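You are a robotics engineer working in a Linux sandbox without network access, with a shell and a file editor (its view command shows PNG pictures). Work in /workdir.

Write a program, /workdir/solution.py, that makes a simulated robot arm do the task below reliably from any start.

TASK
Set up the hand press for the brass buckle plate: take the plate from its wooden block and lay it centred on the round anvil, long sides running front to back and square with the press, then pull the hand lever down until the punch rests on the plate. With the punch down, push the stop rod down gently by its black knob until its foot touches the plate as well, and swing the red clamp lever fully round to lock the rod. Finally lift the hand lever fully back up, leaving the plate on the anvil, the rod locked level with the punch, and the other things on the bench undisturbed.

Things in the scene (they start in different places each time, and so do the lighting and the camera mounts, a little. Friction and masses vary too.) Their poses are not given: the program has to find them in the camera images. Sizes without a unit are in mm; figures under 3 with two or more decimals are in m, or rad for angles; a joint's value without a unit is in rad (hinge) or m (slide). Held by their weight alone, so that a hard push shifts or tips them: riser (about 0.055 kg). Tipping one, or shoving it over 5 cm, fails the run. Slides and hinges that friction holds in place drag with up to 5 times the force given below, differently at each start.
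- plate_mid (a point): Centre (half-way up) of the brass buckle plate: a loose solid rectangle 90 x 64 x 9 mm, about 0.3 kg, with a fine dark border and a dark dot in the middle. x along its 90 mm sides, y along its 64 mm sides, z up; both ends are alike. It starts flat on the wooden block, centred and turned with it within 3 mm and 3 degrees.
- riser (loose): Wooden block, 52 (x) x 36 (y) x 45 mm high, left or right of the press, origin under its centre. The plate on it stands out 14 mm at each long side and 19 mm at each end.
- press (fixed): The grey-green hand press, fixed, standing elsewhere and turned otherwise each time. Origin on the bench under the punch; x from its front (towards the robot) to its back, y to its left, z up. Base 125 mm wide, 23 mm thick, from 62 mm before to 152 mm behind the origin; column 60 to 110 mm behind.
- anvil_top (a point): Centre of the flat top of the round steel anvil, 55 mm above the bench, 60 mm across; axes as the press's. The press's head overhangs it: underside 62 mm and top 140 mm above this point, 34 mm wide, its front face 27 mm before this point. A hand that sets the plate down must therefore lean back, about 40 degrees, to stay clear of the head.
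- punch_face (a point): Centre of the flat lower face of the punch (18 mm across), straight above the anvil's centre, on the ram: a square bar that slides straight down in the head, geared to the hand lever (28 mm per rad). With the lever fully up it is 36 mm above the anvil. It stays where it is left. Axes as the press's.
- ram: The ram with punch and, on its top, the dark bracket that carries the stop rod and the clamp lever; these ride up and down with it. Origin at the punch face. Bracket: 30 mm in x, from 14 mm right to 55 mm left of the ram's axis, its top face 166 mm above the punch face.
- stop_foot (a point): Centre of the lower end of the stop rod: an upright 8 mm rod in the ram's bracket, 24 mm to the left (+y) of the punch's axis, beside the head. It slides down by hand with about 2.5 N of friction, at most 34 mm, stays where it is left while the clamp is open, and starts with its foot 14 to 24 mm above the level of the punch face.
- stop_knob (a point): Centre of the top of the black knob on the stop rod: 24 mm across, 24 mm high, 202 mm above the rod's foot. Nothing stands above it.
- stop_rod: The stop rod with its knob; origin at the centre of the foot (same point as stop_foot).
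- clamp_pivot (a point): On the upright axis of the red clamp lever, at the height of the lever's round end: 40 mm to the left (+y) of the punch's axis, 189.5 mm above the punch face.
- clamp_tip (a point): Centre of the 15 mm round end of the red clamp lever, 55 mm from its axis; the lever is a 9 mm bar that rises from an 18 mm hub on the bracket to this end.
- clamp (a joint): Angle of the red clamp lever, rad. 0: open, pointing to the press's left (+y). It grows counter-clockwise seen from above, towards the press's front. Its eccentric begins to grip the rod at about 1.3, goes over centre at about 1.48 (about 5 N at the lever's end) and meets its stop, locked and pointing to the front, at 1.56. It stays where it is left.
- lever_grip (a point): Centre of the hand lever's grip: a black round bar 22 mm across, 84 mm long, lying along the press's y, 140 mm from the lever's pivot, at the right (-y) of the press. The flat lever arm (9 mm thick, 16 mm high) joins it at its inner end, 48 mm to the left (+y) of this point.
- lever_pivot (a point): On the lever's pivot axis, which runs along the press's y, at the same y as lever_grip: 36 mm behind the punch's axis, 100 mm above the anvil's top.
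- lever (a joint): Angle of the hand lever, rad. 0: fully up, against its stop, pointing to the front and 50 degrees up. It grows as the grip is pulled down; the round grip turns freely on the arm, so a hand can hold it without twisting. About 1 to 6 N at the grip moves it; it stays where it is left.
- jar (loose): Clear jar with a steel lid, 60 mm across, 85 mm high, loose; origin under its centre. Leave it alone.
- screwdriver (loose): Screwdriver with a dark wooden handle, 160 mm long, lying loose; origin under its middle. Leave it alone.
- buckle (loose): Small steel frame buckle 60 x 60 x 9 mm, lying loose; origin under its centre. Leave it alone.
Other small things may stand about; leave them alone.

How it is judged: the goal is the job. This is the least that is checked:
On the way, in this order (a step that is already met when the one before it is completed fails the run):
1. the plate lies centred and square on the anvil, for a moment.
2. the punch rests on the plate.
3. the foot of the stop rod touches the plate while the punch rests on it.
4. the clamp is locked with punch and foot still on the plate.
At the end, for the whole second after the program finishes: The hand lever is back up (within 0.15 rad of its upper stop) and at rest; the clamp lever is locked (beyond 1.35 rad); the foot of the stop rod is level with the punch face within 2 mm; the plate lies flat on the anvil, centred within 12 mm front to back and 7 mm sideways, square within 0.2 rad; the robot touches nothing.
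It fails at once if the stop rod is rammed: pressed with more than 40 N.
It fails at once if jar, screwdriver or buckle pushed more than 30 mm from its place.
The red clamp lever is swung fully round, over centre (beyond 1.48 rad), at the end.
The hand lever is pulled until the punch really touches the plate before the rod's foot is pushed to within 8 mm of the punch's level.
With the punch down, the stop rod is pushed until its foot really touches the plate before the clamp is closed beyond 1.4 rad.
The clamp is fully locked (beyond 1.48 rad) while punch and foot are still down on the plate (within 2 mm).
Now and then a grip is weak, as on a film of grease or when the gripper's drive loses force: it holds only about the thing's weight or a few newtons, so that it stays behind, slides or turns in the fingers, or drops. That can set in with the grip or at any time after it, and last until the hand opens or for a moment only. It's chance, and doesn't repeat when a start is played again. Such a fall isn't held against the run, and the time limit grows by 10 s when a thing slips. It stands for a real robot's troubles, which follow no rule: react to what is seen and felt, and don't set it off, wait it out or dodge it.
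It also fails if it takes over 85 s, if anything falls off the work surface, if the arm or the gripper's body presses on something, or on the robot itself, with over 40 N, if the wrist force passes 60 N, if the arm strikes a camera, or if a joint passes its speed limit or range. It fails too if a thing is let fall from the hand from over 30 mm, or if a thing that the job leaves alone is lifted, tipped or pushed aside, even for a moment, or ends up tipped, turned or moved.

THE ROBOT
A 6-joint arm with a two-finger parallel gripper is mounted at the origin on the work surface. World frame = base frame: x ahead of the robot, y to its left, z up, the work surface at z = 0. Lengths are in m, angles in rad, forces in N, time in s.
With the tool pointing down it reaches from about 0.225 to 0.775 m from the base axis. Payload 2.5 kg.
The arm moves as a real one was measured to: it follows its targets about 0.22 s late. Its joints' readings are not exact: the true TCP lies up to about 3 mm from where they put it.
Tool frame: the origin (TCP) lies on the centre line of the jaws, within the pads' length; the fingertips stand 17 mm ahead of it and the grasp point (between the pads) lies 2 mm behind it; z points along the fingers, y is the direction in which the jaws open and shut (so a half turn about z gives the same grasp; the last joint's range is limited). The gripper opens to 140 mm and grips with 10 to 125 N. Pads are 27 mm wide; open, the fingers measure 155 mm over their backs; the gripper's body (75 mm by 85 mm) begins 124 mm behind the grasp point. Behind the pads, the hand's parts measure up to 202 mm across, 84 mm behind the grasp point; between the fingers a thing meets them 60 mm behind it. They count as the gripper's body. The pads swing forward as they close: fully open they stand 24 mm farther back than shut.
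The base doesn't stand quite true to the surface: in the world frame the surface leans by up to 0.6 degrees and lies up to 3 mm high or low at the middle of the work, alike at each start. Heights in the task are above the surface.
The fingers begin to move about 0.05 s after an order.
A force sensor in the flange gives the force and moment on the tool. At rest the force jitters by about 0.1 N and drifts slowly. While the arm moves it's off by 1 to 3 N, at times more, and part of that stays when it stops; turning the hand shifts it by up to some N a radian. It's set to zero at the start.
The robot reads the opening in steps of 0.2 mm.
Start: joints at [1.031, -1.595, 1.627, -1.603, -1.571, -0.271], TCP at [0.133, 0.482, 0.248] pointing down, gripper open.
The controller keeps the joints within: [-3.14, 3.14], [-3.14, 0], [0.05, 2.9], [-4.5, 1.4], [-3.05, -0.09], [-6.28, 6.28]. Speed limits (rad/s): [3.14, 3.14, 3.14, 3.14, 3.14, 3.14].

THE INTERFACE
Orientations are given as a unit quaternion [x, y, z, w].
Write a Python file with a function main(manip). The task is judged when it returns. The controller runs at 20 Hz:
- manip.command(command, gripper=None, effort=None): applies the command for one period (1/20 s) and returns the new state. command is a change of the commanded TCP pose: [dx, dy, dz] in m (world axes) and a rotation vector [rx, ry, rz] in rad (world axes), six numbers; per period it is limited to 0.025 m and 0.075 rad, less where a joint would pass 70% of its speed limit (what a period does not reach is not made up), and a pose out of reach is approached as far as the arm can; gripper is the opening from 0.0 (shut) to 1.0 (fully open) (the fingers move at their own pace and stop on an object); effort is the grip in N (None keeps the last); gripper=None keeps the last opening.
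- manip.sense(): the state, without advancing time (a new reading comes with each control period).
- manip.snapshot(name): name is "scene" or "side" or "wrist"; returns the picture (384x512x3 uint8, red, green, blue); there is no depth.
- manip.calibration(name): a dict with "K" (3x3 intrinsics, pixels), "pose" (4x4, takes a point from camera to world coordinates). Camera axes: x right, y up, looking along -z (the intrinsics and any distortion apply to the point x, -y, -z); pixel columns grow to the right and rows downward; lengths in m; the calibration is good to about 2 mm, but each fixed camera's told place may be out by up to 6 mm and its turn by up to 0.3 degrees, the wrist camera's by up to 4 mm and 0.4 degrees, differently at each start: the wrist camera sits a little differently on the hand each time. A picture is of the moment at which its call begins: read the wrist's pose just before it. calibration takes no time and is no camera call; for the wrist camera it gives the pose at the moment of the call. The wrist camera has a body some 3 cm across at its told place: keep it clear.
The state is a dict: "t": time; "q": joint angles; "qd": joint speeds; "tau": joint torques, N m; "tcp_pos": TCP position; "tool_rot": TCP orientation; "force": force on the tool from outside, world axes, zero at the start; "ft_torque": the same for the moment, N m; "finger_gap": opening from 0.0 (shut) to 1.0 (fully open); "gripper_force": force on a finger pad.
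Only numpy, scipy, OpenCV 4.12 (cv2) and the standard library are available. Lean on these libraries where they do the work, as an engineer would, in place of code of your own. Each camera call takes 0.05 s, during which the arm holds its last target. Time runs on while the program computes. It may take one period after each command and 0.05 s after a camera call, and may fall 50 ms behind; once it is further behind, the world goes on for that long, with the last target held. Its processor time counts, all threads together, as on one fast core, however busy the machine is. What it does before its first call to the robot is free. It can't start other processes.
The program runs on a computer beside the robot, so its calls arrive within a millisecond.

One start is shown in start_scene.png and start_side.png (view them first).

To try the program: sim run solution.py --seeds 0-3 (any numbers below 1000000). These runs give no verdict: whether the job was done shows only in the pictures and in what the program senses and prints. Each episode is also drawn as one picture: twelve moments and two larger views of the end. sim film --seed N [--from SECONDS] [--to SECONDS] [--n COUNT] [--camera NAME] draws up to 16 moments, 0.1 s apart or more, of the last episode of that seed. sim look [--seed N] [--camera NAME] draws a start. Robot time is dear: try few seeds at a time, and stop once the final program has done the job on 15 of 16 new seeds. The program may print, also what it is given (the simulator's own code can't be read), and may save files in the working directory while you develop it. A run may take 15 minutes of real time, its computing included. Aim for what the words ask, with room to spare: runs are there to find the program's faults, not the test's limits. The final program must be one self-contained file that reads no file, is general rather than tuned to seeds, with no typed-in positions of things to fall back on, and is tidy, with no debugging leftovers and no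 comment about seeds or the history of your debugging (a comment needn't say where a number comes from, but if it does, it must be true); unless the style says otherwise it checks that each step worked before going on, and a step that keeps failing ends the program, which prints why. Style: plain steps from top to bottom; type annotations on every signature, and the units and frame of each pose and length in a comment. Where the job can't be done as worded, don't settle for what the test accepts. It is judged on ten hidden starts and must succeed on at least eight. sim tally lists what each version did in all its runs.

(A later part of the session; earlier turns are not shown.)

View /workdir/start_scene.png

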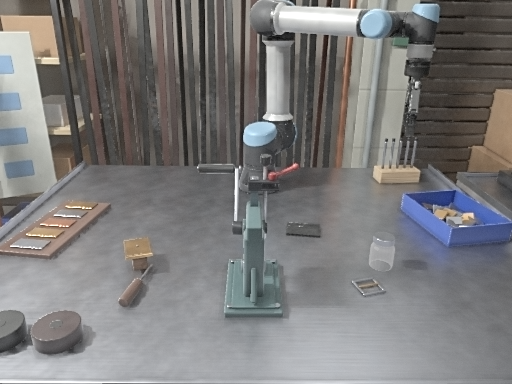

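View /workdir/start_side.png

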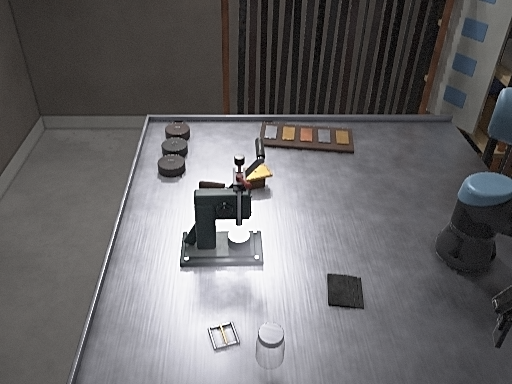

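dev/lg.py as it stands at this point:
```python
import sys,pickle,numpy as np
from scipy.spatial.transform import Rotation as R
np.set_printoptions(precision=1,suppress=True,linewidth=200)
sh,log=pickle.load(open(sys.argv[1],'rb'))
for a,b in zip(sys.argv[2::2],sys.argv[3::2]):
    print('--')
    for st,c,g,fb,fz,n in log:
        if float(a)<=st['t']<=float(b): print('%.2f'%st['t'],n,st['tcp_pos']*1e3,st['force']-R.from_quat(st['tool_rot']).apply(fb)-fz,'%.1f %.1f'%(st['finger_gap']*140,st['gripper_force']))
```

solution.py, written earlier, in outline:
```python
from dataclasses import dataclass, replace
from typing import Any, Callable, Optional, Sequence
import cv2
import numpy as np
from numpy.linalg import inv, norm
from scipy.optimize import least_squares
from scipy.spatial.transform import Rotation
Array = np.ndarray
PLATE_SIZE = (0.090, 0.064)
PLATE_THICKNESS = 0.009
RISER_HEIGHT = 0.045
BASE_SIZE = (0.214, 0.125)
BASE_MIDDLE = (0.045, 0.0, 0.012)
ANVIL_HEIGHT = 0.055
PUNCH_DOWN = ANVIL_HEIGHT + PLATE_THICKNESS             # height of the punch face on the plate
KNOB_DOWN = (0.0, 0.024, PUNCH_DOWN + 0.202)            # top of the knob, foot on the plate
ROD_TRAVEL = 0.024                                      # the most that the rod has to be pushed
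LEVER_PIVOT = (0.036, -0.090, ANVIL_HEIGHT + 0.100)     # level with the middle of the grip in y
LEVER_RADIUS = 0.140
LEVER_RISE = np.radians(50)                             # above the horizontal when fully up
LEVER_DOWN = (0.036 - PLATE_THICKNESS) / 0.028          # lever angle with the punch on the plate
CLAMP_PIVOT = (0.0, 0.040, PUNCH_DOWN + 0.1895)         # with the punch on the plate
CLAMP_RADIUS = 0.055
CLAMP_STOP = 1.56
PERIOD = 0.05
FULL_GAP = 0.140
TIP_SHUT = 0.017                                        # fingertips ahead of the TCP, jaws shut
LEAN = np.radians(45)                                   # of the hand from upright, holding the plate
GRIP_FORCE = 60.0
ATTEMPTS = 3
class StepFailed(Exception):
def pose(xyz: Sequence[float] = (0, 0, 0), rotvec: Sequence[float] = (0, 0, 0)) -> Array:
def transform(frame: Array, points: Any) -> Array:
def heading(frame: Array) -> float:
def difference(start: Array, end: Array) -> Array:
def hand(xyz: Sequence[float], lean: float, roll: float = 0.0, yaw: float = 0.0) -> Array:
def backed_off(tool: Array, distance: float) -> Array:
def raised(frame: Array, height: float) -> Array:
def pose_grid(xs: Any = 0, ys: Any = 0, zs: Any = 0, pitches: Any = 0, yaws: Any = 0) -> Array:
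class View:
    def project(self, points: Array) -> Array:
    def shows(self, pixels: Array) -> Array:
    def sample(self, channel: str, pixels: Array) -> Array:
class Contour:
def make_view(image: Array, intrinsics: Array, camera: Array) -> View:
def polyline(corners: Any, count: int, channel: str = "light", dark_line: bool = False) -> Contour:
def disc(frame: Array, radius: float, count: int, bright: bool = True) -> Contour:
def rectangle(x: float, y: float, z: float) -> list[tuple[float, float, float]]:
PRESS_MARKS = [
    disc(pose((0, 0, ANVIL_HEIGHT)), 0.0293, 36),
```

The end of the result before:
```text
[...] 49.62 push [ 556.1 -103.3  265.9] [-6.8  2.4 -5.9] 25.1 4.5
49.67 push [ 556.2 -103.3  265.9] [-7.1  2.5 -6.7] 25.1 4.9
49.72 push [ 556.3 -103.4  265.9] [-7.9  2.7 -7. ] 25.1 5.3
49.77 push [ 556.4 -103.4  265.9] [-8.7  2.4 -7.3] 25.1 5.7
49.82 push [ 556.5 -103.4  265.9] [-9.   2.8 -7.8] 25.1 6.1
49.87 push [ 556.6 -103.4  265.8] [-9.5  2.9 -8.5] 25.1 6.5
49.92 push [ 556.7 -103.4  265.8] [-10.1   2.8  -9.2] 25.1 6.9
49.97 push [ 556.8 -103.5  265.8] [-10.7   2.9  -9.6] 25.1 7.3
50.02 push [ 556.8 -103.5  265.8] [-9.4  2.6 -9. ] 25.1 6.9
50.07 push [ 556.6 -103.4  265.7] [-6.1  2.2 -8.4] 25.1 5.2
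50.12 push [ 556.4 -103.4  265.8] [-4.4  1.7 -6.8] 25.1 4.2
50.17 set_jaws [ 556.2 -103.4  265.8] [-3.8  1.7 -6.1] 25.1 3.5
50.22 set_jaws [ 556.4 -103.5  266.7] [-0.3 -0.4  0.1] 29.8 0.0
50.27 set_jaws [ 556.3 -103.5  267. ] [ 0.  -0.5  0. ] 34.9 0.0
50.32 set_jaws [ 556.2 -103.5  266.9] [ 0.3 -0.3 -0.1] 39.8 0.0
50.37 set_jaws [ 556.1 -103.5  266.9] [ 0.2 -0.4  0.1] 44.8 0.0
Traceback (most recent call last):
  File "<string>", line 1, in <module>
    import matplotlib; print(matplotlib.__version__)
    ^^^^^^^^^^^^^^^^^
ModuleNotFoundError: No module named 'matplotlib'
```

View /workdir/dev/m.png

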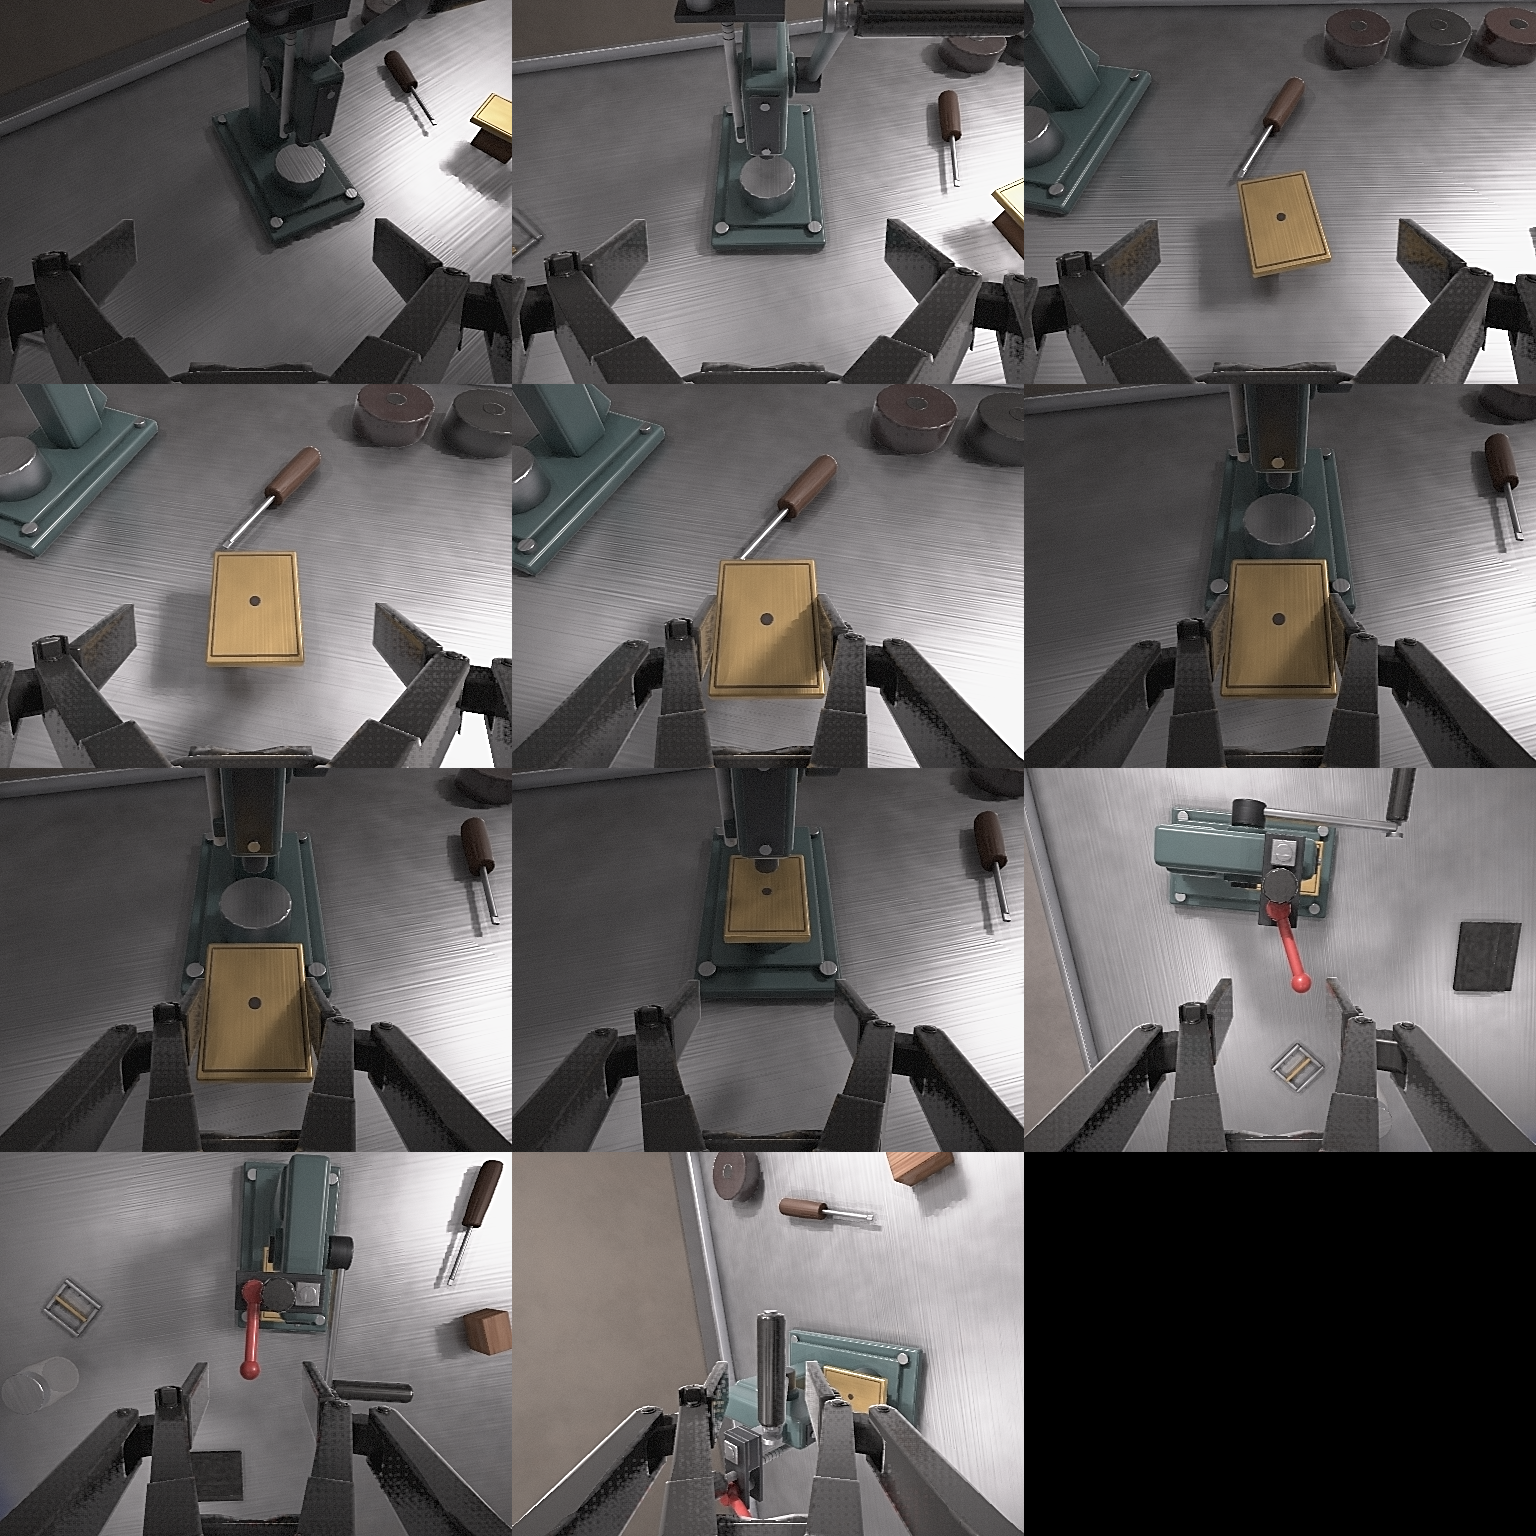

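```bash
cd /workdir; f=$(ls dev/r_*.pkl|tail -1); python3 dev/lg.py $f 34.2 35.6 22.8 24.0 | awk 'NR%2==0'; cat > dev/t4.py <<'E'
import sys; sys.path.insert(0,'.')
import solution as S, pickle,glob,numpy as np,cv2
from solution import *
np.set_printoptions(precision=2,suppress=True,linewidth=150)
sh,log=pickle.load(open(sorted(glob.glob('dev/r_*.pkl'))[0],'rb'))
M=pose(np.array([-1.1,.6,-.8])*1e-3,np.array([.6,-1.3,-5.9])*1e-3)
V=[make_view(s[2],s[1]['K'],s[1]['pose']@M) for s in sh]
P0=pose((.515,-.2922,.05),(0,0,.2037)); P1=pose((.6235,-.0269,.0605),(0,0,-.208))
def tool(s): return pose(s['tcp_pos'],Rotation.from_quat(s['tool_rot']).as_rotvec())
for a,b in [(.041,.028),(.0415,.028),(.0415,.0285),(.0412,.0282),(.042,.0285),(.0415,.0282)]:
    C=[PLATE_MARKS[0],polyline(rectangle(a,b,.0045),14,dark_line=True)]; print(a,b)
    for i,P in ((4,P0),(5,P0),(6,tool(sh[6][3])@inv(GRASP)),(9,P1)):
        T,q=fit_pose([V[i]],C,P,(.02,.02,.02,.01,.2,.1)); print('  ',i,difference(np.eye(4),inv(P)@T)*1e3,round(q,2))
cv2.imwrite('dev/m.png',np.hstack([cv2.resize(sh[6][2][165:325,180:330,::-1],None,fx=5,fy=5,interpolation=cv2.INTER_CUBIC),cv2.resize(sh[11][2][90:250,190:340,::-1],None,fx=5,fy=5,interpolation=cv2.INTER_CUBIC)]))
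E
python3 dev/t4.py; sim film --seed 0 --from 26 --to 52 --n 12 --camera side
```

View /workdir/dev/m.png

```text
34.22 set_jaws [623.4  67.7 264.5] [-0.7 -0.3 -0.6] 29.3 0.0
34.32 set_jaws [622.   67.7 261.1] [ 0.4 -0.1 -0.6] 18.3 0.0
34.42 set_jaws [621.4  67.6 259.6] [ 0.1 -0.5  0.5] 18.0 0.0
34.52 push [621.1  67.6 259. ] [0.5 0.  1. ] 18.0 0.0
34.62 push [620.5  67.5 258.7] [0.3 0.3 0.6] 18.0 0.0
34.72 push [618.8  67.1 258.5] [3.2 0.2 0.5] 18.0 1.2
34.82 push [616.   66.3 258.6] [2.9 1.2 0.4] 18.0 1.3
34.92 push [612.3  65.1 258.6] [ 2.8  1.7 -0.2] 18.0 1.3
35.02 push [608.5  63.5 258.6] [ 2.8  1.4 -1. ] 18.0 1.3
35.12 push [604.6  61.5 258.6] [2.9 1.1 0.1] 18.0 1.3
35.22 push [600.8  59.2 258.6] [2.2 1.6 0.6] 18.0 1.3
35.32 push [597.2  56.6 258.7] [2.1 1.9 1. ] 18.0 1.3
35.42 push [593.8  53.7 258.7] [1.8 1.5 0.5] 18.0 1.3
35.52 push [590.7  50.5 258.7] [2.3 1.9 1. ] 18.0 1.3
--
22.87 set_jaws [ 548.9 -102.1  261.7] [ 0.6 -0.1  1.7] 25.0 0.7
22.97 push [ 549.1 -102.1  261.5] [ 0.  -0.8  1.7] 25.0 0.7
23.07 push [ 548.8 -102.1  261.1] [-0.1 -1.1  2.2] 25.0 0.7
23.17 push [ 547.5 -101.8  259.8] [ 0.4 -0.6  1.5] 25.0 0.7
23.27 push [ 545.1 -101.3  257.5] [ 0.2 -0.8  1.8] 25.0 0.7
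23.37 push [ 541.6 -100.6  253.8] [ 0.7 -0.4  2.3] 25.0 0.7
23.47 push [537.6 -99.8 249.2] [ 0.3 -1.1  1.9] 25.0 0.7
23.57 push [533.5 -99.  244.1] [ 1.  -1.   1.5] 25.0 0.6
23.67 push [529.4 -98.1 238.7] [-0.8 -0.5  1.6] 25.0 0.6
23.77 push [525.6 -97.4 232.9] [ 0.  -0.1  2. ] 25.0 0.6
23.87 push [522.  -96.6 227. ] [-0.2 -0.5  1.7] 25.0 0.5
23.97 push [518.7 -96.  220.9] [-0.1 -0.7  1. ] 25.0 0.5
0.041 0.028
   4 [-2.33  0.19  4.78 -0.99 51.94 -4.81] 1.0
   5 [-2.04  0.02  4.36 -0.32 51.25 -0.39] 1.0
   6 [-1.11 -0.15  2.74  0.66 39.41 -2.62] 1.0
   9 [-0.51  0.38  2.22 -0.47 13.47  4.21] 0.93
0.0415 0.028
   4 [-2.1   0.16  4.43 -1.3  69.94 -4.21] 1.0
   5 [-1.88  0.03  4.18 -0.24 69.29  0.54] 1.0
   6 [-0.87 -0.18  2.49 -0.51 57.76 -3.86] 0.97
   9 [-0.35  0.37  2.1  -0.57 24.71  3.75] 0.93
0.0415 0.0285
   4 [ 0.09 -0.28  0.33 -0.55 44.43 -4.22] 1.0
   5 [ 0.03  0.07  0.5  -0.33 42.83 -0.37] 1.0
   6 [ 0.52 -0.11 -0.61  0.33 28.52 -2.26] 1.0
   9 [ 3.09  0.42 -1.51 -0.35  8.23  5.16] 0.93
0.0412 0.0282
   4 [-1.33  0.01  2.93 -0.9  48.62 -4.46] 1.0
   5 [-1.19  0.03  2.77 -0.45 47.35 -0.72] 1.0
   6 [-0.45 -0.14  1.38  0.48 34.51 -2.41] 1.0
   9 [ 0.9   0.39  0.74 -0.75 12.19  4.56] 0.94
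0.042 0.0285
   4 [ 0.3  -0.3   0.01 -1.3  61.56 -4.83] 1.0
   5 [ 0.17  0.08  0.36 -0.47 61.24  0.19] 1.0
   6 [ 0.72 -0.12 -0.93  0.48 49.34 -2.8 ] 1.0
   9 [ 3.05  0.41 -1.4  -0.26 19.94  4.51] 0.94
0.0415 0.0282
   4 [-1.18 -0.02  2.74 -1.09 59.48 -4.15] 1.0
   5 [-1.17  0.05  2.79 -0.1  59.2   0.05] 1.0
   6 [-0.3  -0.15  1.2   0.01 45.18 -2.67] 1.0
   9 [ 0.86  0.39  0.81 -0.37 19.49  5.02] 0.93
picture: /workdir/pics/part_0_0.png
```

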